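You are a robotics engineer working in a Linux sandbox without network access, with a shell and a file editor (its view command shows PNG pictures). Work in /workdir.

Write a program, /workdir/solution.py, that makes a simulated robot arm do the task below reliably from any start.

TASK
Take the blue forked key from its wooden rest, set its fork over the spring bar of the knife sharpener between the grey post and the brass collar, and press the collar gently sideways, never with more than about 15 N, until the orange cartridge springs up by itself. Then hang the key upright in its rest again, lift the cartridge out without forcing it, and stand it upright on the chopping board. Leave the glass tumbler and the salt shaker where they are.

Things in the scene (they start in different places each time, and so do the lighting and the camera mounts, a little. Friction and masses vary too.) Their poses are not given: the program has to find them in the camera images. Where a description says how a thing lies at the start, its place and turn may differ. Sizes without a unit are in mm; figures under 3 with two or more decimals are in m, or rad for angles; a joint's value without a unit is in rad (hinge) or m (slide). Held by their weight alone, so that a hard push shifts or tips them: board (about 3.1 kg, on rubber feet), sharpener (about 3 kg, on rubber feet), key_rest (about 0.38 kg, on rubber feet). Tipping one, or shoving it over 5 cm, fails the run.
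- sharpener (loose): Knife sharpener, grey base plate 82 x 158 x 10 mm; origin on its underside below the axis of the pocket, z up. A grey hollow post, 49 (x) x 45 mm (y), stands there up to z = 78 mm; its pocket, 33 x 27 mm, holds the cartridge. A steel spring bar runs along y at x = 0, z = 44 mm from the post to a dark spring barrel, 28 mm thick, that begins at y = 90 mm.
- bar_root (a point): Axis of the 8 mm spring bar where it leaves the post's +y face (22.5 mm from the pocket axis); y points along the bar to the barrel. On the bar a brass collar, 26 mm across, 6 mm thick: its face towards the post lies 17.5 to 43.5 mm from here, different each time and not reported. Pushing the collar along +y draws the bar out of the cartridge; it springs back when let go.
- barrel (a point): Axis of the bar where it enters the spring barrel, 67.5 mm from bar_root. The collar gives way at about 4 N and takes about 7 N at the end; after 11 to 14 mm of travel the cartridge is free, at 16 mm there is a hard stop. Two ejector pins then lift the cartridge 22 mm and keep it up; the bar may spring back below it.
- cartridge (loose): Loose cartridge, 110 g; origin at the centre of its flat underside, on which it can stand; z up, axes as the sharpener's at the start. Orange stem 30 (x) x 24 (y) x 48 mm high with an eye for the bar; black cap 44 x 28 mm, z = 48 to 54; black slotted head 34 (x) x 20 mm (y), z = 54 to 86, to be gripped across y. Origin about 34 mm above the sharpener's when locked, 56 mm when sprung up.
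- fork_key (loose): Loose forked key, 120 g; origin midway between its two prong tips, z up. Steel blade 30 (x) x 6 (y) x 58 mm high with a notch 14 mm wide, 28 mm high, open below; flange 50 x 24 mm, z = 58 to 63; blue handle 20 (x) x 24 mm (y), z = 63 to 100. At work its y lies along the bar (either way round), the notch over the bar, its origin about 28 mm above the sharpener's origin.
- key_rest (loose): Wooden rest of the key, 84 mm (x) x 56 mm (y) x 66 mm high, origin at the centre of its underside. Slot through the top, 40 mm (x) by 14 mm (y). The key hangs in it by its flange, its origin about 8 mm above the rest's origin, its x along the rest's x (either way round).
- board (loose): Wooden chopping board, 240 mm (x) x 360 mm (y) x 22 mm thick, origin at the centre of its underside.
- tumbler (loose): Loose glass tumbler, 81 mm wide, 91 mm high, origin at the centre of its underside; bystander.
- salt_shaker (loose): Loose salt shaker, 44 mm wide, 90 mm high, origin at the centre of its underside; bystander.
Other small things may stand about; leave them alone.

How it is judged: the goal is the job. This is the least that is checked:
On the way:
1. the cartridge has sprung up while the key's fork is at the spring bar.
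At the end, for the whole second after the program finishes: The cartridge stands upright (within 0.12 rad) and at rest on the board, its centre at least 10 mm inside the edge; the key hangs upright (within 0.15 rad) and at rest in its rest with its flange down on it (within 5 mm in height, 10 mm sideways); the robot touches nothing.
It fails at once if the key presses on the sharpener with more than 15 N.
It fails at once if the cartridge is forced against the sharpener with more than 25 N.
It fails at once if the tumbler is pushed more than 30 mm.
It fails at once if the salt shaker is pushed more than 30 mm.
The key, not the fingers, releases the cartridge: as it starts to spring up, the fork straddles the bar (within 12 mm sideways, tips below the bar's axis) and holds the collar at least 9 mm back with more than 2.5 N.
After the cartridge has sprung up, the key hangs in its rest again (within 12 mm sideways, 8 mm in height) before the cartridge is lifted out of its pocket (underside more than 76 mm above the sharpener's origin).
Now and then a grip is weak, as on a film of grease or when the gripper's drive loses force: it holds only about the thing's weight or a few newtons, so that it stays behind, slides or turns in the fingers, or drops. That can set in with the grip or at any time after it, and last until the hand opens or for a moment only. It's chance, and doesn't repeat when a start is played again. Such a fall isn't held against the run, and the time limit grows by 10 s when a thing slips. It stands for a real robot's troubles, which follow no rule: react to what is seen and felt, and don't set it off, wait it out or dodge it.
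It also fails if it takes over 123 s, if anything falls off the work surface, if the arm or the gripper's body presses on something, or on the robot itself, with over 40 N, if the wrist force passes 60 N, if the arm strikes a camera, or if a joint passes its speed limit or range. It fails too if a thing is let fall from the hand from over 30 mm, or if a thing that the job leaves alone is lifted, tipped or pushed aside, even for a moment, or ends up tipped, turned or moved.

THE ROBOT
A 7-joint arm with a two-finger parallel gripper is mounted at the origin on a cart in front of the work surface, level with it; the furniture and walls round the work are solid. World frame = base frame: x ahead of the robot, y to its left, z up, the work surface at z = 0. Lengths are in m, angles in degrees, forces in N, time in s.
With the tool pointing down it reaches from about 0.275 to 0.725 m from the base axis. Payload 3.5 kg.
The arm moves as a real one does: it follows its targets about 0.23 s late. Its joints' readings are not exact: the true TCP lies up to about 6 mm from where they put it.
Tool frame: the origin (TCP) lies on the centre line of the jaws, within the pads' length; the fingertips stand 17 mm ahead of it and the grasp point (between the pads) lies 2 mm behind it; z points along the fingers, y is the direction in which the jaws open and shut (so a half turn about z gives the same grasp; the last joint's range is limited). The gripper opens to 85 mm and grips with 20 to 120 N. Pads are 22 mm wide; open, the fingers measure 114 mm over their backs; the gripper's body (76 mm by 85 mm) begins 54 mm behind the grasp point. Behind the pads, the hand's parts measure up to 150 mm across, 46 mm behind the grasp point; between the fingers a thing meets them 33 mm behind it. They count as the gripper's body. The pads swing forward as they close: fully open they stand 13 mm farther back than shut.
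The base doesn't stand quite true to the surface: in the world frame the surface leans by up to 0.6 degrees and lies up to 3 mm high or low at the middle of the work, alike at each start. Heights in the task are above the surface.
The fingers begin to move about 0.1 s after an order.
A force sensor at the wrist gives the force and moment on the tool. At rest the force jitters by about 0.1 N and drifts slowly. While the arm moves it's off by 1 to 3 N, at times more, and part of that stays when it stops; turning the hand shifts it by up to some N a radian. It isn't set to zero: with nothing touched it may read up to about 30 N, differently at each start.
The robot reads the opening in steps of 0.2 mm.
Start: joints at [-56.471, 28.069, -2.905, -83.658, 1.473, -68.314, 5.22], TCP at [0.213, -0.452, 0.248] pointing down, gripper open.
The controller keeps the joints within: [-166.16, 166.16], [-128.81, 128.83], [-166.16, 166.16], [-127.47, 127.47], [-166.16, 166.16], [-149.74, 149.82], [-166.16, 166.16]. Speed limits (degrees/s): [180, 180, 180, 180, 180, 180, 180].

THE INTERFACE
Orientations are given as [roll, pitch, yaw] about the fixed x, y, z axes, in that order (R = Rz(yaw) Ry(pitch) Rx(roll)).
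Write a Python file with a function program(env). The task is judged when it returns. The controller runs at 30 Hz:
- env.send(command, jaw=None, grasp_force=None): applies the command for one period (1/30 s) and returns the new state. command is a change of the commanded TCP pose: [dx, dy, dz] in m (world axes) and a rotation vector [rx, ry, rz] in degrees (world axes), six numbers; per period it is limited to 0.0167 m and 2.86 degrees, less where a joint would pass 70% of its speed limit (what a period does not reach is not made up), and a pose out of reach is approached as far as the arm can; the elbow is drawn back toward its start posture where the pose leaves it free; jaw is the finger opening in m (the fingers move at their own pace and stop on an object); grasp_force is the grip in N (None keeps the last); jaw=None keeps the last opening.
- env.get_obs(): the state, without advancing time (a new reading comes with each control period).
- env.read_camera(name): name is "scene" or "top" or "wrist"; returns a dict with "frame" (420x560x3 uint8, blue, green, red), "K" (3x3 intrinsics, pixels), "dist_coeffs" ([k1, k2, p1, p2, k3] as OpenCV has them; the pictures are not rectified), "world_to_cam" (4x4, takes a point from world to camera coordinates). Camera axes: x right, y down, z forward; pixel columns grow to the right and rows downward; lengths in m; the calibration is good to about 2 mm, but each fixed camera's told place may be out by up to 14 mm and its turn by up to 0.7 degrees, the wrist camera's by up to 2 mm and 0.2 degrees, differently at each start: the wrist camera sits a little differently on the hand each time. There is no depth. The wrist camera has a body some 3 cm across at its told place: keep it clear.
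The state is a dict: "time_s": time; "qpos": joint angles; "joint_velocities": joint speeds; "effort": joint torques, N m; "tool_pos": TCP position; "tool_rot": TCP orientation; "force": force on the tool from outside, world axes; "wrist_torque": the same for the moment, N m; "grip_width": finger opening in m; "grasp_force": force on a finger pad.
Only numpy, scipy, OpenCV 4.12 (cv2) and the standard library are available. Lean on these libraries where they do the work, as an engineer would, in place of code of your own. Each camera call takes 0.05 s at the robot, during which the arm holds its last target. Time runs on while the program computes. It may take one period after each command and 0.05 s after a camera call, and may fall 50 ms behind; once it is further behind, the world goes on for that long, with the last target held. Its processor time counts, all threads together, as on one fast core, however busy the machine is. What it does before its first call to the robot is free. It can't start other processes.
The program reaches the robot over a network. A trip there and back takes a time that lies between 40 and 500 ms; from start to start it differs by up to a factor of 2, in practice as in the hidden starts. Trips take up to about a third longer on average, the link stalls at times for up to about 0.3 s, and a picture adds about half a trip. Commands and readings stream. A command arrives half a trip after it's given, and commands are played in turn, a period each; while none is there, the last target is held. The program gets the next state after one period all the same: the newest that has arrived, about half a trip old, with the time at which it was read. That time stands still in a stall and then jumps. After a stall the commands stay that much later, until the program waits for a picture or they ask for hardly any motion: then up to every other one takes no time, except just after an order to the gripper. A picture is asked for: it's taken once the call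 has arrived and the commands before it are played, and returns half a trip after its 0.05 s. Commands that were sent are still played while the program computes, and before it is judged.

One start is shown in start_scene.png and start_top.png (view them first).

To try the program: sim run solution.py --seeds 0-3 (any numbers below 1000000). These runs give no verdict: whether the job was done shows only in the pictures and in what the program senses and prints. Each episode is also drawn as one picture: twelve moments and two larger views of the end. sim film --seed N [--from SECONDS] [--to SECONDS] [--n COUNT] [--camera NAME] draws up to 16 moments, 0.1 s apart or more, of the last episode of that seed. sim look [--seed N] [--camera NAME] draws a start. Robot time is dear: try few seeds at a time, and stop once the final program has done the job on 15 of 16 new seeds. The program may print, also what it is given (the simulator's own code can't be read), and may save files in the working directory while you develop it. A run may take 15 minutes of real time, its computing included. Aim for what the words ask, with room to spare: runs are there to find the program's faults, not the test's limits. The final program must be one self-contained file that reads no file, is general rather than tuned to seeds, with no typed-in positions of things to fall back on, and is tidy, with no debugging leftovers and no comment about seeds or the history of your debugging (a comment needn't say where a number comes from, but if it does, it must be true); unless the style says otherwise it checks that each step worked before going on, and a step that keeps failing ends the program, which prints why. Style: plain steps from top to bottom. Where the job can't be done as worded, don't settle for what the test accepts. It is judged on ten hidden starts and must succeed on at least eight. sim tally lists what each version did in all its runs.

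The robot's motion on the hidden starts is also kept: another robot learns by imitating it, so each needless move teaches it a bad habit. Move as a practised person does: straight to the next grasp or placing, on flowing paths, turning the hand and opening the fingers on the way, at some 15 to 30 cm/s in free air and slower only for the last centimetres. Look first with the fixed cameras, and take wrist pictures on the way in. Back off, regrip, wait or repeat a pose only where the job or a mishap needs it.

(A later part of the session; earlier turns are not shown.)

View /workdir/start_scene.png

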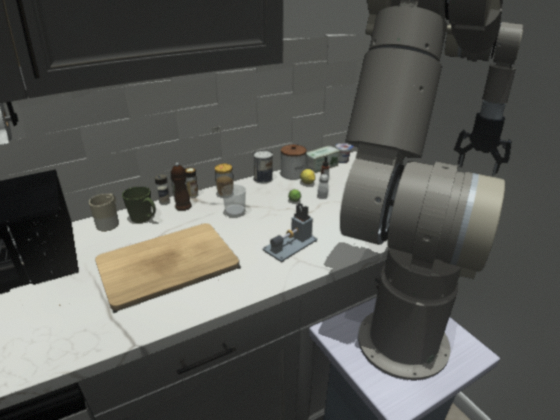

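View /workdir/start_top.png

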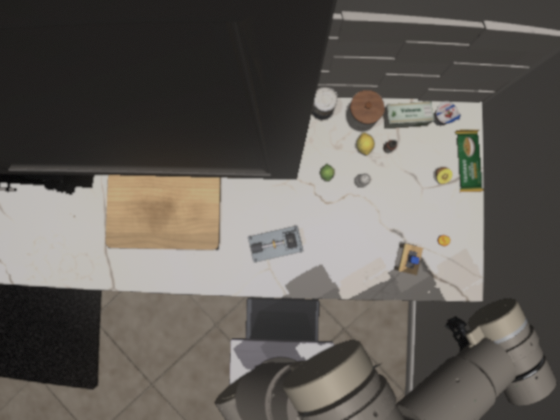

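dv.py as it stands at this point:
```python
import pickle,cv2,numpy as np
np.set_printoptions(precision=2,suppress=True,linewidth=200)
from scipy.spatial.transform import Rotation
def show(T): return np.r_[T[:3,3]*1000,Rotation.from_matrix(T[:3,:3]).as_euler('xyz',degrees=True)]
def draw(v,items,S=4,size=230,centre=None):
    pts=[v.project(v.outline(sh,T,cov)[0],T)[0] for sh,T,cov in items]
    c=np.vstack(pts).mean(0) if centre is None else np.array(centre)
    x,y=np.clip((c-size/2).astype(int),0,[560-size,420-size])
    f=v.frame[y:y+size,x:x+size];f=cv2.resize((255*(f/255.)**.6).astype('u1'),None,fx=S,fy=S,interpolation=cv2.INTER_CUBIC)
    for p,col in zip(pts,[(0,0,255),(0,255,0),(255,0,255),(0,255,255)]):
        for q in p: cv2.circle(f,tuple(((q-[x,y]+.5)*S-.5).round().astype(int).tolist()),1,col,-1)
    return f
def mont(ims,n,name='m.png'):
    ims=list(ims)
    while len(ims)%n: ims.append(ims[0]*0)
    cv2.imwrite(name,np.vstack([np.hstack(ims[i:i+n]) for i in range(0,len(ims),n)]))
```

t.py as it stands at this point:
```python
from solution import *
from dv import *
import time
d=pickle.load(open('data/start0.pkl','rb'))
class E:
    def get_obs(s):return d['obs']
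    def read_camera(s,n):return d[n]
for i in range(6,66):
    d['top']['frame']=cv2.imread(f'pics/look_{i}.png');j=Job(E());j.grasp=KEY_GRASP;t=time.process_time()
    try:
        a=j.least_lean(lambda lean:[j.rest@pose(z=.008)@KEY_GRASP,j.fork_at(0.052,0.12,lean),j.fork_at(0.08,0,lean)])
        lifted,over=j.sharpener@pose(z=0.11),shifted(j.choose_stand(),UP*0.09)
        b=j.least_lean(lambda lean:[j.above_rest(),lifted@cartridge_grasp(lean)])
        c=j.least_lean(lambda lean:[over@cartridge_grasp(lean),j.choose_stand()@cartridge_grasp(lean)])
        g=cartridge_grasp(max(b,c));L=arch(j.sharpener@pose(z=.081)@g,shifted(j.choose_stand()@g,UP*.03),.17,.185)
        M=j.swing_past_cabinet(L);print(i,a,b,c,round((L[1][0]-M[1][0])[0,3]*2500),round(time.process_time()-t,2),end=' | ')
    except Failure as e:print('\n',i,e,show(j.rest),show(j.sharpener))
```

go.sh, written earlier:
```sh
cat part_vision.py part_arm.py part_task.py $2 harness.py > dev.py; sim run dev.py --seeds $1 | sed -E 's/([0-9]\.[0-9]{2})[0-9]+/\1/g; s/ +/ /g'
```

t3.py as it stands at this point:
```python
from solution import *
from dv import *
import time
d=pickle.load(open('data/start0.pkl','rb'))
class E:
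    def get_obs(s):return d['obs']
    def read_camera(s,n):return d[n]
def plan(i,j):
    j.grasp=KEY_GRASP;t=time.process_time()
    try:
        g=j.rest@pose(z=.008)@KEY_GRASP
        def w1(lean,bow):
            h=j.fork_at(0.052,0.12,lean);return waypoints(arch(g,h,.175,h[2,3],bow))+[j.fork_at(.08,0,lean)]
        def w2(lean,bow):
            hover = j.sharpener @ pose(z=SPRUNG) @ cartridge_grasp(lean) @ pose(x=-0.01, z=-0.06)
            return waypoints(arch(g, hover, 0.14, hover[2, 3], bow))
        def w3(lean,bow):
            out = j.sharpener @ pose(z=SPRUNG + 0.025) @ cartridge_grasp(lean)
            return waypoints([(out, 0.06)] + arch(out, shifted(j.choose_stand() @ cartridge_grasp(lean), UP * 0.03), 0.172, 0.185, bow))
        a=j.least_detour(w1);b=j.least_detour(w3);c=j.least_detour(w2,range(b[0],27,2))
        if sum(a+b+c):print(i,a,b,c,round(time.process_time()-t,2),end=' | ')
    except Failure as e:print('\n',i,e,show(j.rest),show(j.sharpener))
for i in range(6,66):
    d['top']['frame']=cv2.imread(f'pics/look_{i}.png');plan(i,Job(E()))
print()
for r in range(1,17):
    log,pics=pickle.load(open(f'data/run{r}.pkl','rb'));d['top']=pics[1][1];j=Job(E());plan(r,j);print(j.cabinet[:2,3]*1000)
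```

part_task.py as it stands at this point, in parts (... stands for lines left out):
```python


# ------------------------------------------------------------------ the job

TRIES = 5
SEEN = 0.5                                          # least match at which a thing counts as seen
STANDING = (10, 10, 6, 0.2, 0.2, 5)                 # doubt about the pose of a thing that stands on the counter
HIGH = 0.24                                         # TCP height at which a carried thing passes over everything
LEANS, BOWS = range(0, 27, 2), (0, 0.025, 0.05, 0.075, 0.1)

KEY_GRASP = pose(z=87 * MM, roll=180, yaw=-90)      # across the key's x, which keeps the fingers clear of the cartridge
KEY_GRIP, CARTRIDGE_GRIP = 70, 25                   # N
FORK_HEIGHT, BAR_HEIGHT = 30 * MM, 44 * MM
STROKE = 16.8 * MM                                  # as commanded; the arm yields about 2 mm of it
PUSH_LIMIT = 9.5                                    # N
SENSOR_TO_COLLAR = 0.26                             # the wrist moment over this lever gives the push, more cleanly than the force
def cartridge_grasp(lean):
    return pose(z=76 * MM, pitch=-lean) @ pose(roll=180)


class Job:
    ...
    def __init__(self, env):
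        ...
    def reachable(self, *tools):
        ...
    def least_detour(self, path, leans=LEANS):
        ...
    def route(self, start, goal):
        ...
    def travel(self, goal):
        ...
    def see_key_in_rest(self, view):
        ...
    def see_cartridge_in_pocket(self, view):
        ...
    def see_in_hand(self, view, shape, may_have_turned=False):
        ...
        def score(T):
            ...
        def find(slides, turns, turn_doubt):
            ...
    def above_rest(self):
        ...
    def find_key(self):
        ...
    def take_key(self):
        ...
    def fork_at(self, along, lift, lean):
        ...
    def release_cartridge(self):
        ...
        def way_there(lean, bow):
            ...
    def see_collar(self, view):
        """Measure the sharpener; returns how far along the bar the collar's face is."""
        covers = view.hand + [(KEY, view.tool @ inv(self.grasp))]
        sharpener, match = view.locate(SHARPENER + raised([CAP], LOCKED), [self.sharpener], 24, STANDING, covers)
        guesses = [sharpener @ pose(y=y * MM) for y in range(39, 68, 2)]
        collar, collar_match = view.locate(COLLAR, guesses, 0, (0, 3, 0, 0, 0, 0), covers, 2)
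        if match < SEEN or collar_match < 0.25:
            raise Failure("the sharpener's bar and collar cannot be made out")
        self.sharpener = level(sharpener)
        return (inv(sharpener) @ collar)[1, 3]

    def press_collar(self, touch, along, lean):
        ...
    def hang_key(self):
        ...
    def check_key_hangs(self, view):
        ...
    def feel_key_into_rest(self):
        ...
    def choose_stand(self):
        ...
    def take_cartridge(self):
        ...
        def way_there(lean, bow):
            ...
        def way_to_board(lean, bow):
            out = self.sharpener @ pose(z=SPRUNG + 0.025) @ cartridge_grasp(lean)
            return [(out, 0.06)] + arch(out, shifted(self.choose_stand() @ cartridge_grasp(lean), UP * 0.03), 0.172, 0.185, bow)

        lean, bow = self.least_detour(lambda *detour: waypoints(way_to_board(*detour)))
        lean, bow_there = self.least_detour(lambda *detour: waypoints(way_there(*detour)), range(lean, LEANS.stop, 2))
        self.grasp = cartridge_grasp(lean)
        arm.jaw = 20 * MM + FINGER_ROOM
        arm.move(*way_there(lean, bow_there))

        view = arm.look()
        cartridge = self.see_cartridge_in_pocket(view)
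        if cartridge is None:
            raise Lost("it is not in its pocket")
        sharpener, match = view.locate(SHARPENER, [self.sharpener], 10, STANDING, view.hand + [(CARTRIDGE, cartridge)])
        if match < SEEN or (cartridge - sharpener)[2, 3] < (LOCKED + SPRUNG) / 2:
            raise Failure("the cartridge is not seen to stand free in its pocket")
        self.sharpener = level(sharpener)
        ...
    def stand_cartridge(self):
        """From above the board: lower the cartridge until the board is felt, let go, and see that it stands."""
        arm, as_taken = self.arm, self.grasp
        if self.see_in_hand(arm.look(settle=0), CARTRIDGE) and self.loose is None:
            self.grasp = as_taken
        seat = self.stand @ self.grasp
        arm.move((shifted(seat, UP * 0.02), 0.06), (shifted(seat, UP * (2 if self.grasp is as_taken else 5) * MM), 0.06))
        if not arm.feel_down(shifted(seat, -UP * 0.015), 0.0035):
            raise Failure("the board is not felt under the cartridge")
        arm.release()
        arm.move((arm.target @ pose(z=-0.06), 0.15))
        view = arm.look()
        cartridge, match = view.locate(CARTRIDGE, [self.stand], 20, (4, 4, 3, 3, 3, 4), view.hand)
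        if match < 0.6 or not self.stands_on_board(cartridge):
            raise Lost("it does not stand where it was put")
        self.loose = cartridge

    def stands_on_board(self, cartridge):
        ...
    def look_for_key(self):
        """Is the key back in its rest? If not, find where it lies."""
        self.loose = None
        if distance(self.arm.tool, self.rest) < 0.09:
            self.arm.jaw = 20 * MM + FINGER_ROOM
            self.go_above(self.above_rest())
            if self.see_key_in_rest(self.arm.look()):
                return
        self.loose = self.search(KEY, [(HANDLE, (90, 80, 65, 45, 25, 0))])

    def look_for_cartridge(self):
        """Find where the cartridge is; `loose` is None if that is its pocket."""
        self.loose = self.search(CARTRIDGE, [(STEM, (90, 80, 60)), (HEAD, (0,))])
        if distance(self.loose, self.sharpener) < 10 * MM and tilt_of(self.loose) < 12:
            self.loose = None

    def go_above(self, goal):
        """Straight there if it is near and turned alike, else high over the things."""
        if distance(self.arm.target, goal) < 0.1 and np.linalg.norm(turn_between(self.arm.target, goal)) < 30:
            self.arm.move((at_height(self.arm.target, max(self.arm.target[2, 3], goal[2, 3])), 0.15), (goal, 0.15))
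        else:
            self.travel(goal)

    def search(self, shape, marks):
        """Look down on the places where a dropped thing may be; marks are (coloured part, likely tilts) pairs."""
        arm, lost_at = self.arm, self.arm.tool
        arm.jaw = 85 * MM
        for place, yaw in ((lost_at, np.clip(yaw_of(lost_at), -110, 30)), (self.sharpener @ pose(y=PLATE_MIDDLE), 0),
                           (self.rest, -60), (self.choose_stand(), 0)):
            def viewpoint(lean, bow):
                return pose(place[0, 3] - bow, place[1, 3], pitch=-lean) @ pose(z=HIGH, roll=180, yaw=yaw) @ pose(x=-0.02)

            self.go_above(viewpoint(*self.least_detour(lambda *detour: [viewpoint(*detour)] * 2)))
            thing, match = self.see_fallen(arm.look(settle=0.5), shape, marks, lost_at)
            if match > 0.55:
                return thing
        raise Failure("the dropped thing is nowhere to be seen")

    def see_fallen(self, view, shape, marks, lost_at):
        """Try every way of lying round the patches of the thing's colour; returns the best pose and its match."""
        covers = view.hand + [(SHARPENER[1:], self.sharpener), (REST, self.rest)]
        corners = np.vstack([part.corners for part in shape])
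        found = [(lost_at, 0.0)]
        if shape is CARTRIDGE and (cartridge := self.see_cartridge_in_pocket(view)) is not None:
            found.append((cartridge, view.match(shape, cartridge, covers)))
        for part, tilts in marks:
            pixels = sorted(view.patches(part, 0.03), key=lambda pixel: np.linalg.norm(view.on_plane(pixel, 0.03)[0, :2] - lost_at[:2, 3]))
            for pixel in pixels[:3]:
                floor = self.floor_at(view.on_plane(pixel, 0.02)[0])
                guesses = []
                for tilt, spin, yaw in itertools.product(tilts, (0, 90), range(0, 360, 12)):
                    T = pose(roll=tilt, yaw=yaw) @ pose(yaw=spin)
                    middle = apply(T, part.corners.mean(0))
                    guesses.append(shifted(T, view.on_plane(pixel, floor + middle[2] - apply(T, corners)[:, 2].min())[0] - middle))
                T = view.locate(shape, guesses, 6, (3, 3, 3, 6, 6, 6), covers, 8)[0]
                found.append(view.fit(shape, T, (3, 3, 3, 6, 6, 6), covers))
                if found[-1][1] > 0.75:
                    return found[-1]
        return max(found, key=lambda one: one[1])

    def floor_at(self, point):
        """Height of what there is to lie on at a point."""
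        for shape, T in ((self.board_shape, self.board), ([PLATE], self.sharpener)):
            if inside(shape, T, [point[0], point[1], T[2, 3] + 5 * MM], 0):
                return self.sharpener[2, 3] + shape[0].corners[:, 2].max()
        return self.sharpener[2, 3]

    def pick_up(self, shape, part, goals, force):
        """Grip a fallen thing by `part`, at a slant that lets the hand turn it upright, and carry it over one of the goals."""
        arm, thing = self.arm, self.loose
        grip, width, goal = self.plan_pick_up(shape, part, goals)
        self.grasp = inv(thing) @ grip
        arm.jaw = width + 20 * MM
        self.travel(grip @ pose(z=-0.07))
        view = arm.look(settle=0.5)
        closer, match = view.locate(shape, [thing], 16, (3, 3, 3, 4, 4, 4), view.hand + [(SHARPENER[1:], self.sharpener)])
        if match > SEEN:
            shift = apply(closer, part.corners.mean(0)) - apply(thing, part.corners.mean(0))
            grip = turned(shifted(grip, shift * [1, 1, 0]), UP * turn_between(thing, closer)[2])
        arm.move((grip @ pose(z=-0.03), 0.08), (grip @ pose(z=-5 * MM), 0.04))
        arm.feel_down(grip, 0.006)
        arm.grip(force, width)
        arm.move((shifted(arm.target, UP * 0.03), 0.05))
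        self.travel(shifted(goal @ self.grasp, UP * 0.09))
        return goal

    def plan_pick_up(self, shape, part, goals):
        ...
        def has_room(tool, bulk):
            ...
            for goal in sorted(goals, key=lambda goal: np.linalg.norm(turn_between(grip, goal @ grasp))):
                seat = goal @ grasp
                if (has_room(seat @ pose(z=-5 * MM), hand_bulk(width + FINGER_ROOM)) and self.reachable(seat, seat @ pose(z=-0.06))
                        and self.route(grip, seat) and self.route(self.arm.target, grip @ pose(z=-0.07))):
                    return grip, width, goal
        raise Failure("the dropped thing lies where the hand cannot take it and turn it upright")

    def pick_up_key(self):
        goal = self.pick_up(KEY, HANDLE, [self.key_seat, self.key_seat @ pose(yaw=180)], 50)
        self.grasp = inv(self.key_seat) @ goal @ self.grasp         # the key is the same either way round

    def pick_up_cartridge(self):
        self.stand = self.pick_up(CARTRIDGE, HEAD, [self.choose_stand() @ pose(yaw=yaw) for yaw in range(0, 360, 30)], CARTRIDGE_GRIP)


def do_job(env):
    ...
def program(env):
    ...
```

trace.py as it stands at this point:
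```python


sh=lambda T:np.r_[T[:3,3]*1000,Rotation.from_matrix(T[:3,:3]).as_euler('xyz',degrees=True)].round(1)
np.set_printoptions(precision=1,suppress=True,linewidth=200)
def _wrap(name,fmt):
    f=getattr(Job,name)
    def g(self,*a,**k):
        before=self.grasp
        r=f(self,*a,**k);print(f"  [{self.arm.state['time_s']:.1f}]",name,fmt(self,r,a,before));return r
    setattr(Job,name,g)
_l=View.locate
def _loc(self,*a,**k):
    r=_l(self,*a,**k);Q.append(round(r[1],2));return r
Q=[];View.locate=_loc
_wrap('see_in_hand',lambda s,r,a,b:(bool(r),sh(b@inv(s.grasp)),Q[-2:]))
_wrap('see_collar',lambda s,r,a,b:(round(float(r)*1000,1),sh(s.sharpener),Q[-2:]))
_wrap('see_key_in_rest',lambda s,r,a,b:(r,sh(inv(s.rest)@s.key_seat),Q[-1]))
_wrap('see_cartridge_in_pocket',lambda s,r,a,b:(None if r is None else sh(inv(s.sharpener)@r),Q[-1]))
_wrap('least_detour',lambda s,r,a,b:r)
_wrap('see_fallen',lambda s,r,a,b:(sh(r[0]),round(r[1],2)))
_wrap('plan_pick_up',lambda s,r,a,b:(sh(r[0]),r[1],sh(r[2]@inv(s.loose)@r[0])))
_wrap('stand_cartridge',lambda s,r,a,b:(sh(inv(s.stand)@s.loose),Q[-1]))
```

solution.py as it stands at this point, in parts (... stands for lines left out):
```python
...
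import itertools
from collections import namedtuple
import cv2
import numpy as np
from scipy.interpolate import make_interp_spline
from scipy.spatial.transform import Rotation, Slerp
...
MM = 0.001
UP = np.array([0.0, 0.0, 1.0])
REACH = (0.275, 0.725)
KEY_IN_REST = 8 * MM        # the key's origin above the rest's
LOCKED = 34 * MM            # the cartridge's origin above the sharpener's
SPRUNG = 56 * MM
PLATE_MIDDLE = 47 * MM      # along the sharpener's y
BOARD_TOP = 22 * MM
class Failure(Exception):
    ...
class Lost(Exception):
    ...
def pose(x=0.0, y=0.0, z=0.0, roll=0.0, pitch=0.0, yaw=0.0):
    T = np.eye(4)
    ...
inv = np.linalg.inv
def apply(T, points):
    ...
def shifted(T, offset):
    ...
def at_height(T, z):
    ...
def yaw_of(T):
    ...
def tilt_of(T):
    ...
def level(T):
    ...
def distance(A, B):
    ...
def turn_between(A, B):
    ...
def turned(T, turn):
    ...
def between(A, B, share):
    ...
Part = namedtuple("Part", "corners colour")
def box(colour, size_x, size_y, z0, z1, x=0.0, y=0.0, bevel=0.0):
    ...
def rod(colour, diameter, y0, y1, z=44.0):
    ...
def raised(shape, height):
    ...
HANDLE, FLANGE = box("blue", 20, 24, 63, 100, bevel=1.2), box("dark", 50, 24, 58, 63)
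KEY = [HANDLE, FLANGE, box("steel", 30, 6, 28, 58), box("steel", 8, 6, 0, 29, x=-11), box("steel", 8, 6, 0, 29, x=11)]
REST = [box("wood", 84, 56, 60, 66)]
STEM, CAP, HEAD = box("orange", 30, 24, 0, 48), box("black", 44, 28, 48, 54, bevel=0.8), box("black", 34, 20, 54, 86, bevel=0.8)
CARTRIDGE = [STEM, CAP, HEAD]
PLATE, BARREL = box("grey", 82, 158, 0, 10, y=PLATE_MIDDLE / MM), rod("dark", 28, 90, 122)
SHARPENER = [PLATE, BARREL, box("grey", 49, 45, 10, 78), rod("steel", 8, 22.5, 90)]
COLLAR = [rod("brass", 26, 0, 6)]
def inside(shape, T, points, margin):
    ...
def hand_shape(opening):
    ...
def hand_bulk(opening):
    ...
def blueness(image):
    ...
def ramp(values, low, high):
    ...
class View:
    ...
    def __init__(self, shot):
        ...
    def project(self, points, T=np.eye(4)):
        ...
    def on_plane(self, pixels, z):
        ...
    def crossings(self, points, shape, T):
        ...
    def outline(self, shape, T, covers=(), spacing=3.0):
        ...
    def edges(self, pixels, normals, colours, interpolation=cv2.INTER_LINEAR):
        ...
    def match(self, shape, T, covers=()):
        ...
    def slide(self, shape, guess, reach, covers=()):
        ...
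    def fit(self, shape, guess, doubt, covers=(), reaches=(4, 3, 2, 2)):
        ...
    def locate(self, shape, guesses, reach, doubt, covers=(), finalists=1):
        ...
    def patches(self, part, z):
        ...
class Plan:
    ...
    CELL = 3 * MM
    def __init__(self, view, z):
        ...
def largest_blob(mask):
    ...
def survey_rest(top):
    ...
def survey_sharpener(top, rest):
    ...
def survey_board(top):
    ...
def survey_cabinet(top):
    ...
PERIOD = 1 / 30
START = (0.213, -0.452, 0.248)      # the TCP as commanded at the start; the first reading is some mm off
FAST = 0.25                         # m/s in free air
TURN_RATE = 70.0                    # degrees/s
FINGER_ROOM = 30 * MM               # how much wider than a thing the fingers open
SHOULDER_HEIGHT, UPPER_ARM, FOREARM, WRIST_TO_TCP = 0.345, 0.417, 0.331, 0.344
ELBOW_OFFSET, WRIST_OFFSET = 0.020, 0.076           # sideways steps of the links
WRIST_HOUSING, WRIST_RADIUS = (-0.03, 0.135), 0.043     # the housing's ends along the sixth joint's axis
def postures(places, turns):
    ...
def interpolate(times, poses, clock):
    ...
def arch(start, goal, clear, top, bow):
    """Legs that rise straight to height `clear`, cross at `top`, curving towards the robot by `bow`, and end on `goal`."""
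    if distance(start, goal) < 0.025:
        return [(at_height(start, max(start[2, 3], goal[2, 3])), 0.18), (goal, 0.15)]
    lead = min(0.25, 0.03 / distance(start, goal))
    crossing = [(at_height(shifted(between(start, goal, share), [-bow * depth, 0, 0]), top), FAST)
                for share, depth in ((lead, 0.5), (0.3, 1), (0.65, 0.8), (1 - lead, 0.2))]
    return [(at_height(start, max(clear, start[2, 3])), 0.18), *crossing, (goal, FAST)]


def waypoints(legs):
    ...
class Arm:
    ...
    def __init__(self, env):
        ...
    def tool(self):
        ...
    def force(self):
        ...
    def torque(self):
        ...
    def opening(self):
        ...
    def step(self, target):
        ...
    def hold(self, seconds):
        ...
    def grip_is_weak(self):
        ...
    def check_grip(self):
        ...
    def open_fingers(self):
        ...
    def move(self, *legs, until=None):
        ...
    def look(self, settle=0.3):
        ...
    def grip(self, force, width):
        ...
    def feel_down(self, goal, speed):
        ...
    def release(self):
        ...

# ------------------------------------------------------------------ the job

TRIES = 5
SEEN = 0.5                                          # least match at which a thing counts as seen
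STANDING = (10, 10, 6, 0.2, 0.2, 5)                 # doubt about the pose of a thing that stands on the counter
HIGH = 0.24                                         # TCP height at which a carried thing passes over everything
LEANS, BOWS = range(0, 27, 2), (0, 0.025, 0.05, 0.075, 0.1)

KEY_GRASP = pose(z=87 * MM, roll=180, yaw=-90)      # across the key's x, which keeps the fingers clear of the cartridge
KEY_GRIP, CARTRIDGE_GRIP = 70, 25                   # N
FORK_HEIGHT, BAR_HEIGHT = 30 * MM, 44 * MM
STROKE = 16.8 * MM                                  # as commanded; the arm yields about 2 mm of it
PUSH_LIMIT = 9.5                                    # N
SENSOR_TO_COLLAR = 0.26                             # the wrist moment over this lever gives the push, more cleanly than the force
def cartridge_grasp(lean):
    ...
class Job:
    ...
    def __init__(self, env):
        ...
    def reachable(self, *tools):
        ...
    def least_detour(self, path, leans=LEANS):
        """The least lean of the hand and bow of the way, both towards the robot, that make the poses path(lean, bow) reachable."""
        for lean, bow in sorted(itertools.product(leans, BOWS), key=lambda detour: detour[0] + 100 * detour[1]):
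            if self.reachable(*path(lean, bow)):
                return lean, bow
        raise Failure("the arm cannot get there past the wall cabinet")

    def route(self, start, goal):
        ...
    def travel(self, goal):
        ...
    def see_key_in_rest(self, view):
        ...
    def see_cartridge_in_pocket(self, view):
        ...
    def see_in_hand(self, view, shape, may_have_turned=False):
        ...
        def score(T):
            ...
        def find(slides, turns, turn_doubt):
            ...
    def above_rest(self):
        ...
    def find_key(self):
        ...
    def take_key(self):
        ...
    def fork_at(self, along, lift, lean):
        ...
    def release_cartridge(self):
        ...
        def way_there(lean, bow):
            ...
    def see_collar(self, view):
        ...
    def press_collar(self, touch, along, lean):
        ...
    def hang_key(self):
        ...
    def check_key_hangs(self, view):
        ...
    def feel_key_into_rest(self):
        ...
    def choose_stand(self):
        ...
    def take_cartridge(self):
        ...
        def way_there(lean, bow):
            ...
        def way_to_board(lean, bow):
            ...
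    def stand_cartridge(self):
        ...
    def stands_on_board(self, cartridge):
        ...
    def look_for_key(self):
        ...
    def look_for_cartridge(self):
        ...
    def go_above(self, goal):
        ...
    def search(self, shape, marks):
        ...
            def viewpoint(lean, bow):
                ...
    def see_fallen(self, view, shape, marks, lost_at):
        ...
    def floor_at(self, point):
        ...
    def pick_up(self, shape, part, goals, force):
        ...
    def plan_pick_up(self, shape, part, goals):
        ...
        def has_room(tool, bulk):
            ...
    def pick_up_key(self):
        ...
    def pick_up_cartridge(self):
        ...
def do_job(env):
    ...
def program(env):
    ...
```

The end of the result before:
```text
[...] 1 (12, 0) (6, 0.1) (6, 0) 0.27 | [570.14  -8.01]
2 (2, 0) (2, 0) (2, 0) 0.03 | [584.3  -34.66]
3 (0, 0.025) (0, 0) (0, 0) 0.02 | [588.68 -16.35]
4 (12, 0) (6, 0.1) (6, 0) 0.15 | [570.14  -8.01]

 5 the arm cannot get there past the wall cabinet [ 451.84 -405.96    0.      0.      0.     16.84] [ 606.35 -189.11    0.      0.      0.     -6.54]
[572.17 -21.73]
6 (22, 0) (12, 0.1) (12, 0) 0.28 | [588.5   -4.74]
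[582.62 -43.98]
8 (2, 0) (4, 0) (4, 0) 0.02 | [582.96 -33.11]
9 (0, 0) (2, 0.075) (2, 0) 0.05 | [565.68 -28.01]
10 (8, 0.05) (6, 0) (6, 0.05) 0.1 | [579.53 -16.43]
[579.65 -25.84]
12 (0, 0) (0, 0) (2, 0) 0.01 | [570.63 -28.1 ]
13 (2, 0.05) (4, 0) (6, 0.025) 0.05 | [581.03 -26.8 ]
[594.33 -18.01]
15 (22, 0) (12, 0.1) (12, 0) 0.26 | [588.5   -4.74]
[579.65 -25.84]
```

```bash
cd /workdir; cat > t.py <<'E'
from solution import *
from dv import *
d=pickle.load(open('data/start0.pkl','rb'))
class E:
    def get_obs(s):return d['obs']
    def read_camera(s,n):return d[n]
log,pics=pickle.load(open(f'data/run5.pkl','rb'));d['top']=pics[1][1];j=Job(E());j.grasp=KEY_GRASP
g=j.rest@pose(z=.008)@KEY_GRASP
def w3(lean,bow):
    out = j.sharpener @ pose(z=SPRUNG + 0.025) @ cartridge_grasp(lean)
    return waypoints([(out, 0.06)] + arch(out, shifted(j.choose_stand() @ cartridge_grasp(lean), UP * 0.03), 0.172, 0.185, bow))
print(show(j.choose_stand()))
for lean in range(12,27,2):
  for bow in(0,.05):
    tools=w3(lean,bow);a,w,ax=postures(*interpolate(np.arange(len(tools)), tools, np.linspace(0, len(tools) - 1, 6 * len(tools))))
    H=np.vstack([w + apply(pose(yaw=s), ax * al + np.cross(ax, UP) * WRIST_RADIUS) for al in np.linspace(*WRIST_HOUSING, 6) for s in (-7, 7)])
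    print(lean,bow,a.min(0),a.max(0),(j.cabinet[:2,3]-H[:,:2]).max(1).min()*1000)
E
python3 t.py
```

```text
[452.   227.    22.     0.     0.    -6.54]
12 0 [ 77.18 -15.68  32.97  -7.49] [108.54   1.78  50.66  57.67] -15.070739166364366
12 0.05 [ 77.21 -15.68  32.97  -7.49] [111.14   1.78  50.59  57.67] 4.88579845055459
14 0 [ 79.97 -20.3   30.04  -7.99] [111.41   2.25  47.12  62.79] -7.162912162769201
14 0.05 [ 80.   -20.3   30.04  -7.99] [113.89   2.25  47.06  62.79] 10.29624143306581
16 0 [ 82.66 -26.02  27.17  -8.57] [114.41   2.79  43.6   68.96] -1.1507843292832831
16 0.05 [ 82.69 -26.02  27.17  -8.57] [116.75   2.79  43.54  68.96] 14.779591541672632
18 0 [ 85.25 -33.21  24.43  -9.27] [117.55   3.45  40.1   76.5 ] 7.476496898456163
18 0.05 [ 85.28 -33.21  24.43  -9.27] [119.77   3.45  40.05  76.5 ] 17.49056116525797
20 0 [ 87.75 -42.29  21.95 -10.12] [120.82   4.24  36.62  85.71] 11.470496151887776
20 0.05 [ 87.77 -42.29  21.95 -10.12] [122.99   4.24  36.57  85.71] 21.81104407296138
22 0 [ 90.14 -53.52  19.94 -11.17] [124.1    5.22  33.17  96.71] 16.87148127286131
22 0.05 [ 90.15 -53.52  19.57 -11.17] [126.48   5.22  33.11  96.71] 26.450329679357544
24 0 [ 92.41 -66.5   18.52 -12.49] [127.18   6.46  29.75 108.95] 23.8873879841347
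24 0.05 [ 92.42 -66.5   15.36 -12.49] [130.34   6.46  29.7  108.95] 31.5216067771354
26 0 [ 94.55 -79.71  14.13 -14.18] [129.78   8.06  26.39 120.97] 30.26970904501136
26 0.05 [ 94.55 -79.71  10.58 -14.18] [134.55   8.06  26.34 120.97] 37.1931197289088
```

```bash
cd /workdir; python3 - <<'E'
s=open('part_arm.py').read()
a=s.index("    crossing = [");b=s.index("    return [(at_height(start, max(clear")
s=s[:a]+'''    crossing = []
    for share, depth in ((lead, 0.6), (0.3, 1), (0.7, 1), (1 - lead, 0.3)):
        tool = at_height(between(start, goal, share), top)
        tool[0, 3] = min(tool[0, 3], max(start[0, 3], goal[0, 3]) - bow * depth)
        crossing.append((tool, FAST))
'''+s[b:]
s=s.replace("curving towards the robot by `bow`,","keeping `bow` nearer to the robot than the far end,").replace('''    """Legs that rise straight to height `clear`, cross at `top`, keeping `bow` nearer to the robot than the far end, and end on `goal`."""''','''    """Legs that rise straight to height `clear`, cross at `top`, bowed towards the robot by up to `bow`, and end on `goal`."""''')
open('part_arm.py','w').write(s)
s=open('part_task.py').read()
s=s.replace("(0, 0.025, 0.05, 0.075, 0.1)","(0, 0.04, 0.08, 0.12)").replace("[122, 140","[124, 140")
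s=s.replace("detour[0] + 100 * detour[1]","detour[0] + 80 * detour[1]")
open('part_task.py','w').write(s)
E
cat part_vision.py part_arm.py part_task.py > solution.py
cat > t4.py <<'E'
exec(open('t3.py').read().split('for i in range(6,66)')[0].replace("if sum(a+b+c):print(i,a,b,c,round(time.process_time()-t,2),end=' | ')","OK.append((a[0],b[0],c[0],time.process_time()-t))").replace("show(j.rest),show(j.sharpener)","show(j.rest)[[0,1,5]],show(j.sharpener)[[0,1,5]],show(j.board)[:2],j.cabinet[:2,3],'a' in dir(),'b' in dir(),end=''"))
OK=[];j=Job(E());u=np.random.default_rng(0).uniform
for i in range(300):
    y=u(-.28,.03);j.sharpener=pose(u(.5,.635 if y<-.17 else .56),y,yaw=u(-25,25))
    while True:
        j.rest=pose(u(.38,.62),u(-.47,-.22),yaw=u(-25,25))
        if distance(j.rest,j.sharpener)>.13 and np.hypot(*j.rest[:2,3])<.7:break
    j.board=pose(u(.43,.53),u(max(.22,y+.33),.46),yaw=u(-10,10));j.board_shape=[box('wood',232,352,0,22)];j.cabinet=pose(u(.575,.595),u(-.035,-.01))
    plan(i,j)
print(len(OK),np.percentile(OK,[50,90,100],axis=0))
E
python3 t4.py
```

```text

 121 the arm cannot get there past the wall cabinet [ 426.6  -226.21    3.77] [ 616.27 -209.12  -24.39] [443.17 221.13] [ 0.58 -0.02] True False299 [[ 4.    4.    6.    0.06]
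 [14.   12.   12.    0.17]
 [22.   26.   26.    0.42]]
```

```bash
cd /workdir; cat > inj_base.py <<'E'

_step=Arm.step;S={'n':0,'job':None}
_init=Job.__init__
def _i(self,env): S['job']=self;S['n']=0;_init(self,env)
Job.__init__=_i
def step(self,target):
    j=S['job']
    if S['n']==0 and self.held_width and WHEN(j,self):
        S['n']=1;self.jaw=.032;print('  INJECT drop',self.state['time_s'],target[:3,3]*1000)
    elif 0<S['n']<12:
        S['n']+=1
        if S['n']==10 and self.held_width:self.jaw=0.
    if 0<S['n']<22 and S['n']>=12:S['n']+=1
    _step(self,target)
Arm.step=step
Arm.grip_is_weak=lambda s:False
E
(cat inj_base.py; echo "WHEN=lambda j,a: not j.sprung and distance(a.target,j.rest)>.12") > injA.py
sh go.sh 3 injA.py; sh go.sh 47
```

```text
seed 3: ran (12.08 s, 1.24 s of it while the program computed)
 peaks (forces smoothed over 0.04 s; joint_speed as a share of its limit): {'wrist_N': 9.21, 'joint_speed': 0.25}
 printed:
 [3.6] see_key_in_rest (True, ([ 0.2, 0.3, 6.3, 0. , 0. , -0. ]), 0.88)
 [5.6] least_detour (2, 0)
 INJECT drop 6.87 [ 514.1 -294. 236.9]
 Looking for the key: it slipped out of the fingers.
 [8.6] least_detour (0, 0)
 [10.0] see_fallen (([ 546. , -323.7, 13.1, 91.9, 2.1, -170.9]), 0.88)
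 Stopped: the dropped thing lies where the hand cannot take it and turn it upright.
 saved run 17
seed 3 drawn, picture: /workdir/pics/film_20_3.png
1 run
seed 47: ran (58.29 s, 2.87 s of it while the program computed)
 peaks (forces smoothed over 0.04 s; joint_speed as a share of its limit): {'wrist_N': 11.35, 'joint_speed': 0.39}
 printed:
 [3.7] see_key_in_rest (True, ([ 0. , -0. , 6.6, 0. , 0. , 0. ]), 0.93)
 [5.9] least_detour (22, 0)
 [8.7] see_in_hand (True, ([ 0. , 1.8, -0.6, 0. , 0. , -0. ]), [0.76, 0.79])
 [8.7] see_collar (58.8, ([ 626. , -219.7, -1.8, 0. , 0. , -20.8]), [0.77, 0.55])
 [13.8] see_in_hand (True, ([-0. , 0.2, -0.6, 0. , 0. , -0. ]), [0.81, 0.81])
 [13.8] see_cartridge_in_pocket (([-0.1, -2.4, 56.3, -0.3, 1.5, 0. ]), 0.8)
 [17.4] see_in_hand (True, ([-0. , 0.1, 0. , 0. , 0. , 0. ]), [0.87, 0.86])
 [20.0] see_key_in_rest (True, ([ 0.2, 0.5, 6.5, 0. , 0. , -0.3]), 0.93)
 The cartridge has sprung up and the key hangs in its rest.
 [20.0] least_detour (10, 0.12)
 [20.0] least_detour (10, 0)
 [22.4] see_cartridge_in_pocket (([-0.8, -1.6, 57.4, 0.1, -1. , -0.1]), 0.94)
 Looking for the cartridge: the fingers missed it.
 [25.9] least_detour (0, 0)
 [28.2] see_cartridge_in_pocket (([-0.5, -1.6, 57. , -0.3, -0.3, 0.2]), 0.98)
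 [28.2] see_fallen (([ 623.1, -220.3, 54. , -0.3, -0.3, -21.1]), 0.98)
 [28.2] least_detour (12, 0.12)
 [28.2] least_detour (12, 0)
 [30.3] see_cartridge_in_pocket (([ 1.8, -1.4, 58.8, 0.3, -1.2, 0.2]), 0.96)
 Looking for the cartridge: the fingers missed it.
 [33.8] least_detour (0, 0)
 [36.1] see_cartridge_in_pocket (([-0.3, -0.6, 57.2, -0.1, -0.4, 0. ]), 1.0)
 [36.1] see_fallen (([ 623.7, -219.6, 54.4, -0.1, -0.4, -21.3]), 1.0)
 [36.1] least_detour (12, 0.12)
 [36.1] least_detour (12, 0)
 [38.2] see_cartridge_in_pocket (([ 1.5, -0.3, 59.4, 0.2, -1. , 0.1]), 0.95)
 Looking for the cartridge: the fingers missed it.
 [41.7] least_detour (0, 0)
 [44.0] see_cartridge_in_pocket (([-0.9, -0.9, 57.2, -0.1, -0.4, -0. ]), 0.98)
 [44.0] see_fallen (([ 623.5, -219.6, 54.2, -0.1, -0.4, -21.2]), 0.98)
 [44.0] least_detour (12, 0.12)
 [44.0] least_detour (12, 0)
 [46.0] see_cartridge_in_pocket (([ 1.1, -1.8, 59.4, -1. , -1.1, 0.1]), 0.98)
 [51.2] see_in_hand (False, ([-0.8, 0. , 0.9, 0. , -1.1, -0. ]), [0.66, 0.74])
 [56.7] stand_cartridge (([ 0.3, -0.4, -2. , 0.1, -0.5, -0.1]), 0.97)
 The cartridge stands on the board.
 saved run 18
seed 47 drawn, picture: /workdir/pics/film_21_47.png
1 run
```

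```bash
cd /workdir; python3 -c "
from dv import *
log,pics=pickle.load(open('data/run18.pkl','rb'))
for c,o,j in log[::2]:
  if 23.3<o['time_s']<25.2 or 47.4<o['time_s']<49: print(round(o['time_s'],2),o['tool_pos']*1000,o['force'],round(o['grip_width']*1000,1),round(o['grasp_force'],1),j)
log,pics=pickle.load(open('data/run17.pkl','rb'))
cv2.imwrite('m.png',cv2.resize(pics[-1][1]['frame'],None,fx=2,fy=2))
"
```

View /workdir/m.png

```text
23.33 [ 616.12 -215.96  163.22] [-13.85   2.56   4.84] 50.0 0.0 None
23.45 [ 619.04 -217.18  152.71] [-13.36   2.69   5.08] 50.0 0.0 None
23.52 [ 620.38 -217.88  147.51] [-13.41   2.32   5.11] 50.0 0.0 None
23.57 [ 621.38 -218.45  143.16] [-13.24   2.62   5.26] 50.0 0.0 None
23.64 [ 622.24 -218.89  138.45] [-13.36   2.36   5.33] 50.0 0.0 None
23.69 [ 622.64 -218.95  135.38] [-13.57   2.5    4.8 ] 50.0 0.0 None
23.77 [ 623.1  -219.05  132.25] [-13.43   2.88   4.9 ] 50.0 0.0 None
23.83 [ 623.52 -219.22  130.98] [-13.62   2.84   5.17] 50.0 0.0 None
23.91 [ 623.94 -219.38  130.49] [-13.36   2.9    5.21] 50.0 0.0 None
23.98 [ 624.14 -219.45  130.3 ] [-13.28   2.91   5.37] 50.0 0.0 None
24.05 [ 624.2  -219.46  130.07] [-13.38   2.8    4.98] 48.6 0.0 None
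24.12 [ 624.18 -219.44  129.83] [-13.35   2.8    5.09] 38.0 0.0 None
24.19 [ 624.15 -219.5   129.69] [-13.92   2.23   5.62] 28.1 0.7 None
24.24 [ 624.26 -219.51  129.73] [-13.63   3.07   6.53] 26.1 24.5 None
24.32 [ 624.31 -219.52  129.69] [-13.78   3.07   6.53] 26.1 24.5 None
24.38 [ 624.31 -219.52  129.6 ] [-13.9    3.09   6.56] 26.1 24.5 None
24.45 [ 624.33 -219.51  129.51] [-13.9    2.99   6.53] 26.1 24.5 None
24.52 [ 624.36 -219.51  129.45] [-13.96   2.91   6.39] 26.1 24.5 None
24.59 [ 624.4  -219.52  129.42] [-14.09   3.02   6.54] 26.1 24.5 None
24.64 [ 624.45 -219.51  129.41] [-14.04   3.01   6.5 ] 26.1 24.5 None
24.71 [ 624.41 -219.48  129.4 ] [-13.74   2.98   6.57] 26.1 24.5 None
24.77 [ 624.33 -219.46  129.39] [-13.71   2.97   6.55] 26.1 24.6 None
24.85 [ 624.31 -219.45  129.4 ] [-13.66   3.07   6.57] 26.1 24.6 None
24.92 [ 624.27 -219.44  129.39] [-13.54   2.97   6.61] 26.1 24.6 None
24.98 [ 624.25 -219.43  129.38] [-13.44   3.01   6.6 ] 26.1 24.6 None
25.06 [ 624.22 -219.42  129.37] [-13.44   2.88   6.53] 26.1 24.7 None
25.12 [ 624.2  -219.42  129.36] [-13.35   2.98   6.5 ] 26.1 24.7 None
25.17 [ 624.19 -219.42  129.36] [-13.43   2.87   6.42] 26.1 24.7 None
47.41 [ 624.04 -219.56  133.34] [-13.68   3.02   4.69] 50.0 0.0 None
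47.48 [ 624.56 -219.69  132.21] [-13.63   2.81   5.19] 50.0 0.0 None
47.53 [ 624.97 -219.74  131.83] [-13.43   2.99   5.21] 50.0 0.0 None
47.58 [ 625.19 -219.81  131.67] [-13.47   2.94   5.46] 50.0 0.0 None
47.63 [ 625.32 -219.85  131.53] [-13.42   2.89   5.34] 50.0 0.0 None
47.73 [ 625.41 -219.83  131.21] [-13.76   2.98   5.34] 38.0 0.0 None
47.8 [ 625.4  -219.86  131.03] [-13.64   2.8    5.25] 28.1 0.4 None
47.86 [ 625.45 -219.97  131.07] [-14.12   2.77   6.59] 23.9 24.5 None
47.92 [ 625.47 -219.97  130.99] [-14.16   2.77   6.63] 23.6 24.4 None
47.98 [ 625.44 -219.98  130.89] [-13.89   2.81   6.67] 23.6 24.4 None
48.07 [ 625.29 -220.28  130.85] [-13.69   3.31   6.41] 23.6 24.8 None
48.12 [ 625.22 -220.46  130.85] [-13.54   3.5    6.6 ] 23.6 26.0 None
48.18 [ 625.16 -220.62  130.85] [-13.49   3.48   6.33] 23.6 27.2 None
48.27 [ 625.12 -220.62  130.81] [-13.53   3.37   6.42] 23.6 27.2 None
48.33 [ 625.08 -220.66  130.79] [-13.45   3.32   6.48] 23.6 27.3 None
48.38 [ 625.09 -220.57  130.79] [-13.67   3.07   6.5 ] 23.6 27.5 None
48.45 [ 625.16 -220.46  130.84] [-13.77   3.16   6.54] 23.6 27.8 None
48.52 [ 625.33 -220.43  131.01] [-13.88   2.81   6.15] 23.6 27.8 None
48.58 [ 625.05 -220.32  131.22] [-13.31   2.62   5.85] 23.6 28.0 None
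48.64 [ 624.28 -220.03  132.07] [-14.08   2.91   3.47] 23.6 26.0 None
48.73 [ 624.29 -220.2   135.98] [-13.96   2.98   3.46] 23.6 25.2 None
48.77 [ 624.43 -220.32  137.95] [-13.69   3.4    3.61] 23.6 25.2 None
48.87 [ 624.76 -220.52  144.36] [-13.62   2.77   3.84] 23.6 25.3 None
48.92 [ 624.85 -220.27  147.63] [-13.36   2.77   3.57] 23.6 25.3 None
48.94 [ 624.85 -219.97  149.33] [-13.2    3.25   3.12] 23.6 25.3 None
```

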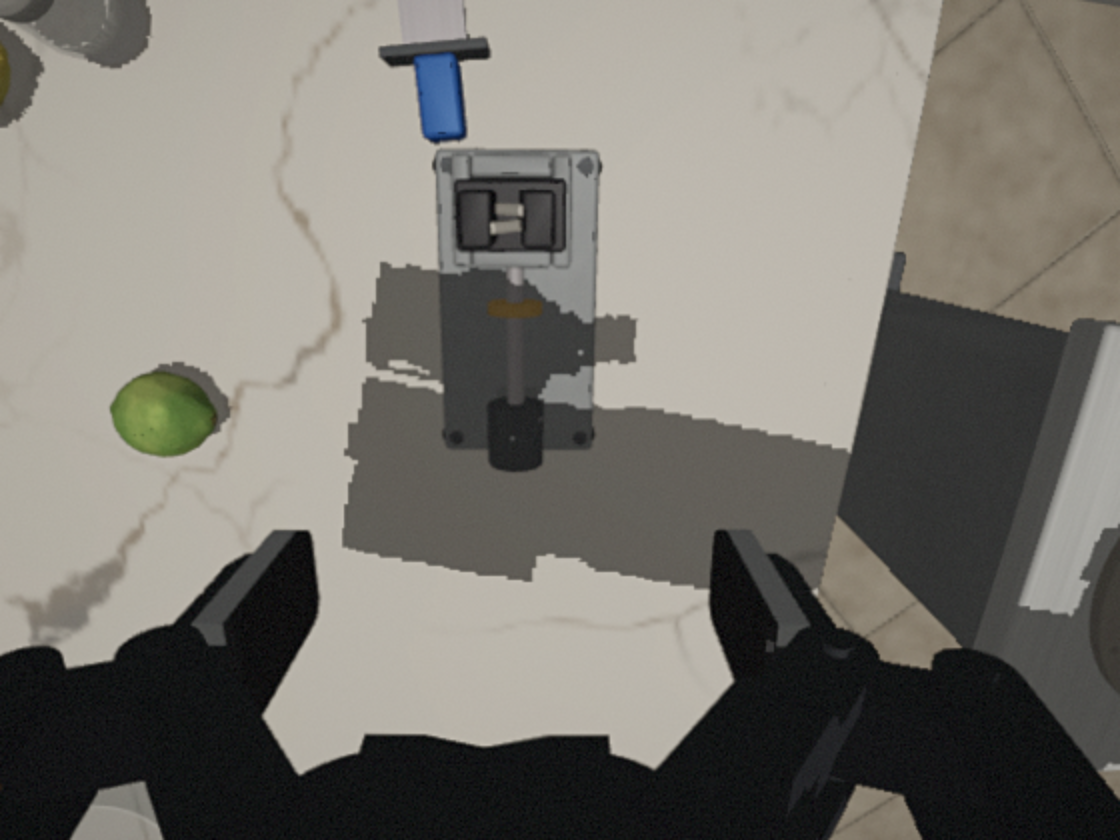

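```bash
cd /workdir; python3 - <<'E'
s=open('part_task.py').read()
s=s.replace("pose(z=76 * MM, pitch=-lean)","pose(z=80 * MM, pitch=-lean)")
s=s.replace('''        self.sharpener = level(sharpener)
        self.stand =''','''        self.sharpener = at_height(level(sharpener), (sharpener[2, 3] + cartridge[2, 3] - SPRUNG) / 2)
        self.stand =''')
a=s.index("    def pick_up(self");b=s.index("    def pick_up_key")
s=s[:a]+'''    def set_upright(self, shape, part, goals, force):
        """Take a fallen thing at a slant that lets the hand turn it upright, and carry it over one of the goals."""
        plan = self.plan_pick_up(self.loose, shape, part, goals)
        if plan is None:
            self.lay_on_board(shape, part, goals, force)
            plan = self.plan_pick_up(self.loose, shape, part, goals)
        if plan is None:
            raise Failure("the dropped thing cannot be turned upright")
        return self.pick_up(shape, part, force, *plan)

    def lay_on_board(self, shape, part, goals, force):
        """Move a fallen thing that is awkward to take to the clear board, lying so that it can be turned upright from there."""
        arm, stand = self.arm, self.choose_stand()
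        corners = np.vstack([each.corners for each in shape])
        places = []
        for yaw, spin in itertools.product((-30, 30, 150, 210), (0, 90)):
            T = pose(roll=90, yaw=yaw) @ pose(yaw=spin)
            T = shifted(T, stand[:3, 3] - apply(T, part.corners.mean(0)) * [1, 1, 0] - UP * apply(T, corners)[:, 2].min())
            if self.plan_pick_up(T, shape, part, goals):
                places += [T, T @ pose(yaw=180)]
        plan = self.plan_pick_up(self.loose, shape, part, places) if places else None
        if plan is None:
            raise Failure("the dropped thing lies where the hand cannot take it")
        seat = self.pick_up(shape, part, force, *plan) @ self.grasp
        arm.move((shifted(seat, UP * 0.01), 0.08))
        arm.hold(0.3)
        arm.feel_down(shifted(seat, -UP * 0.01), 0.005)
        arm.release()
        arm.move((arm.target @ pose(z=-0.1), 0.15))
        self.loose, match = self.see_fallen(arm.look(settle=0.5), shape, seat)
        if match < FOUND:
            raise Lost("it does not lie where it was put")

    def pick_up(self, shape, part, force, grip, width, goal):
        arm, thing = self.arm, self.loose
        self.grasp = inv(thing) @ grip
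        arm.jaw = width + 20 * MM
        self.go_above(grip @ pose(z=-0.07))
        view = arm.look(settle=0.5)
        closer, match = view.locate(shape, [thing], 16, (3, 3, 3, 4, 4, 4), view.hand + [(SHARPENER[1:], self.sharpener)])
        if match > SEEN:
            shift = apply(closer, part.corners.mean(0)) - apply(thing, part.corners.mean(0))
            grip = turned(shifted(grip, shift * [1, 1, 0]), UP * turn_between(thing, closer)[2])
        arm.move((grip @ pose(z=-0.03), 0.08), (grip @ pose(z=-5 * MM), 0.04))
        arm.feel_down(grip, 0.006)
        arm.grip(force, width)
        arm.move((shifted(arm.target, UP * 0.03), 0.05))
        self.travel(shifted(goal @ self.grasp, UP * 0.09))
        return goal

    def plan_pick_up(self, thing, shape, part, goals):
        """The least slanted grip that the hand has room for, where the thing lies and at a goal: (grip, width, goal), or None."""
        obstacles = [(SHARPENER + [rod("brass", 26, 40, 72)], self.sharpener), ([box("wood", 84, 56, 0, 66)], self.rest),
                     (self.board_shape, at_height(self.board, self.sharpener[2, 3])),
                     (raised(CARTRIDGE, SPRUNG), self.sharpener) if shape is KEY else (KEY, self.key_seat)]

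        def has_room(tool, bulk):
            points = apply(tool, bulk)
            return points[:, 2].min() > self.sharpener[2, 3] + 3 * MM and not any(inside(*obstacle, points, 3 * MM) for obstacle in obstacles)

        def slant(tool):
            return 180 - tilt_of(tool)

        options = []
        for yaw, pitch in itertools.product((-90, 90, 0, 180), range(-120, 121, 10)):
            grasp = pose(z=part.corners[:, 2].max() - 8 * MM, roll=180, yaw=yaw) @ pose(pitch=pitch)
            worst = max(slant(thing @ grasp) + 10, min(slant(goal @ grasp) for goal in goals))
            if worst < 72 and abs((thing @ grasp)[2, 1]) < 0.5:
                options.append((worst, thing @ grasp, np.ptp(part.corners[:, 1 if yaw % 180 == 0 else 0])))
        for _, centred, width in sorted(options, key=lambda option: option[0]):
            bulk, opened = hand_bulk(width + 20 * MM), hand_bulk(width + FINGER_ROOM)
            grip = next((grip for rise in range(0, 17, 2) if has_room(grip := shifted(centred, UP * rise * MM), bulk)), None)
            if grip is None or inside([shape[1]], thing, apply(grip, hand_bulk(width)), 0):
                continue
            if not has_room(grip @ pose(z=-0.04), bulk) or not self.route(self.arm.target, grip @ pose(z=-0.07)):
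                continue
            grasp = inv(thing) @ grip
            for goal in sorted(goals, key=lambda goal: np.linalg.norm(turn_between(grip, goal @ grasp))):
                seat = goal @ grasp
                if (slant(seat) < 72 and has_room(shifted(seat, UP * 2 * MM), opened) and self.reachable(seat, seat @ pose(z=-0.06))
                        and self.route(grip, seat)):
                    return grip, width, goal
        return None

'''+s[b:]
s=s.replace("goal = self.pick_up(KEY,","goal = self.set_upright(KEY,").replace("self.stand = self.pick_up(CARTRIDGE,","self.stand = self.set_upright(CARTRIDGE,")
s=s.replace("self.search(KEY, [(HANDLE, (90, 80, 65, 45, 25, 0))])","self.search(KEY)").replace("self.search(CARTRIDGE, [(STEM, (90, 80, 60)), (HEAD, (0,))])","self.search(CARTRIDGE)")
s=s.replace("def search(self, shape, marks):","def search(self, shape):").replace("may be; marks are (coloured part, likely tilts) pairs.","may be; returns its pose.")
s=s.replace("shape, marks, lost_at)","shape, lost_at)").replace("match > 0.55","match > FOUND")
s=s.replace("        for part, tilts in marks:","        for part, tilts in [(HANDLE, (90, 80, 65, 45, 25, 0))] if shape is KEY else [(STEM, (90, 80, 60)), (HEAD, (0,))]:")
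s=s.replace("STANDING = (","FOUND = 0.6                                         # the same, for a thing that may lie anywhere\nSTANDING = (")
s=s.replace("if match < 0.6 or not self.stands","if match < FOUND or not self.stands")
open('part_task.py','w').write(s)
s=open('trace.py').read()
s=s.replace("lambda s,r,a,b:(sh(r[0]),r[1],sh(r[2]@inv(s.loose)@r[0]))","lambda s,r,a,b:r and (sh(r[0]),r[1],sh(r[2]@inv(a[0])@r[0]))")
open('trace.py','w').write(s)
E
sh go.sh 3 injA.py
```

```text
seed 3: ran (17.33 s, 2.05 s of it while the program computed)
 peaks (forces smoothed over 0.04 s; joint_speed as a share of its limit): {'wrist_N': 7.78, 'joint_speed': 0.26}
 printed:
 [3.6] see_key_in_rest (True, ([ 0.1, 0.3, 6.3, 0. , 0. , -0. ]), 0.89)
 [5.6] least_detour (2, 0)
 Looking for the key: it slipped out of the fingers.
 [8.2] see_key_in_rest (True, ([ 1.7, -0.8, 8.1, 0. , 0. , 0.2]), 0.9)
 [10.1] least_detour (2, 0)
 INJECT drop 11.3 [ 514.5 -292.8 236.9]
 Looking for the key: it slipped out of the fingers.
 [13.0] least_detour (0, 0)
 [14.4] see_fallen (([ 335.3, -261.4, 23.9, -171. , -76.7, -3.8]), 0.69)
 [14.4] plan_pick_up None
 [14.4] plan_pick_up (([ 461.9, 302.8, 48. , -180. , 40. , -120. ]), (0.02), ([ 544.9, -411.2, 101.7, 180. , -50. , -89.3]))
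 [14.4] plan_pick_up (([ 461.9, 302.8, 47. , -180. , -40. , 60. ]), (0.02), ([ 545. , -425.2, 101.7, -180. , 50. , -179.3]))
 [14.4] plan_pick_up None
 [14.4] plan_pick_up None
 [14.4] plan_pick_up None
 [14.4] plan_pick_up None
 [14.4] plan_pick_up (([ 461.9, 321. , 48. , -180. , 40. , 120. ]), (0.02), ([ 544.9, -411.2, 101.7, 180. , -50. , -89.3]))
 [14.4] plan_pick_up (([ 461.9, 321. , 47. , -180. , -40. , -60. ]), (0.02), ([ 545. , -425.2, 101.7, 180. , 50. , -179.3]))
 [14.4] plan_pick_up None
 Stopped: the dropped thing lies where the hand cannot take it.
 saved run 19
seed 3 drawn, picture: /workdir/pics/film_22_3.png
1 run
```

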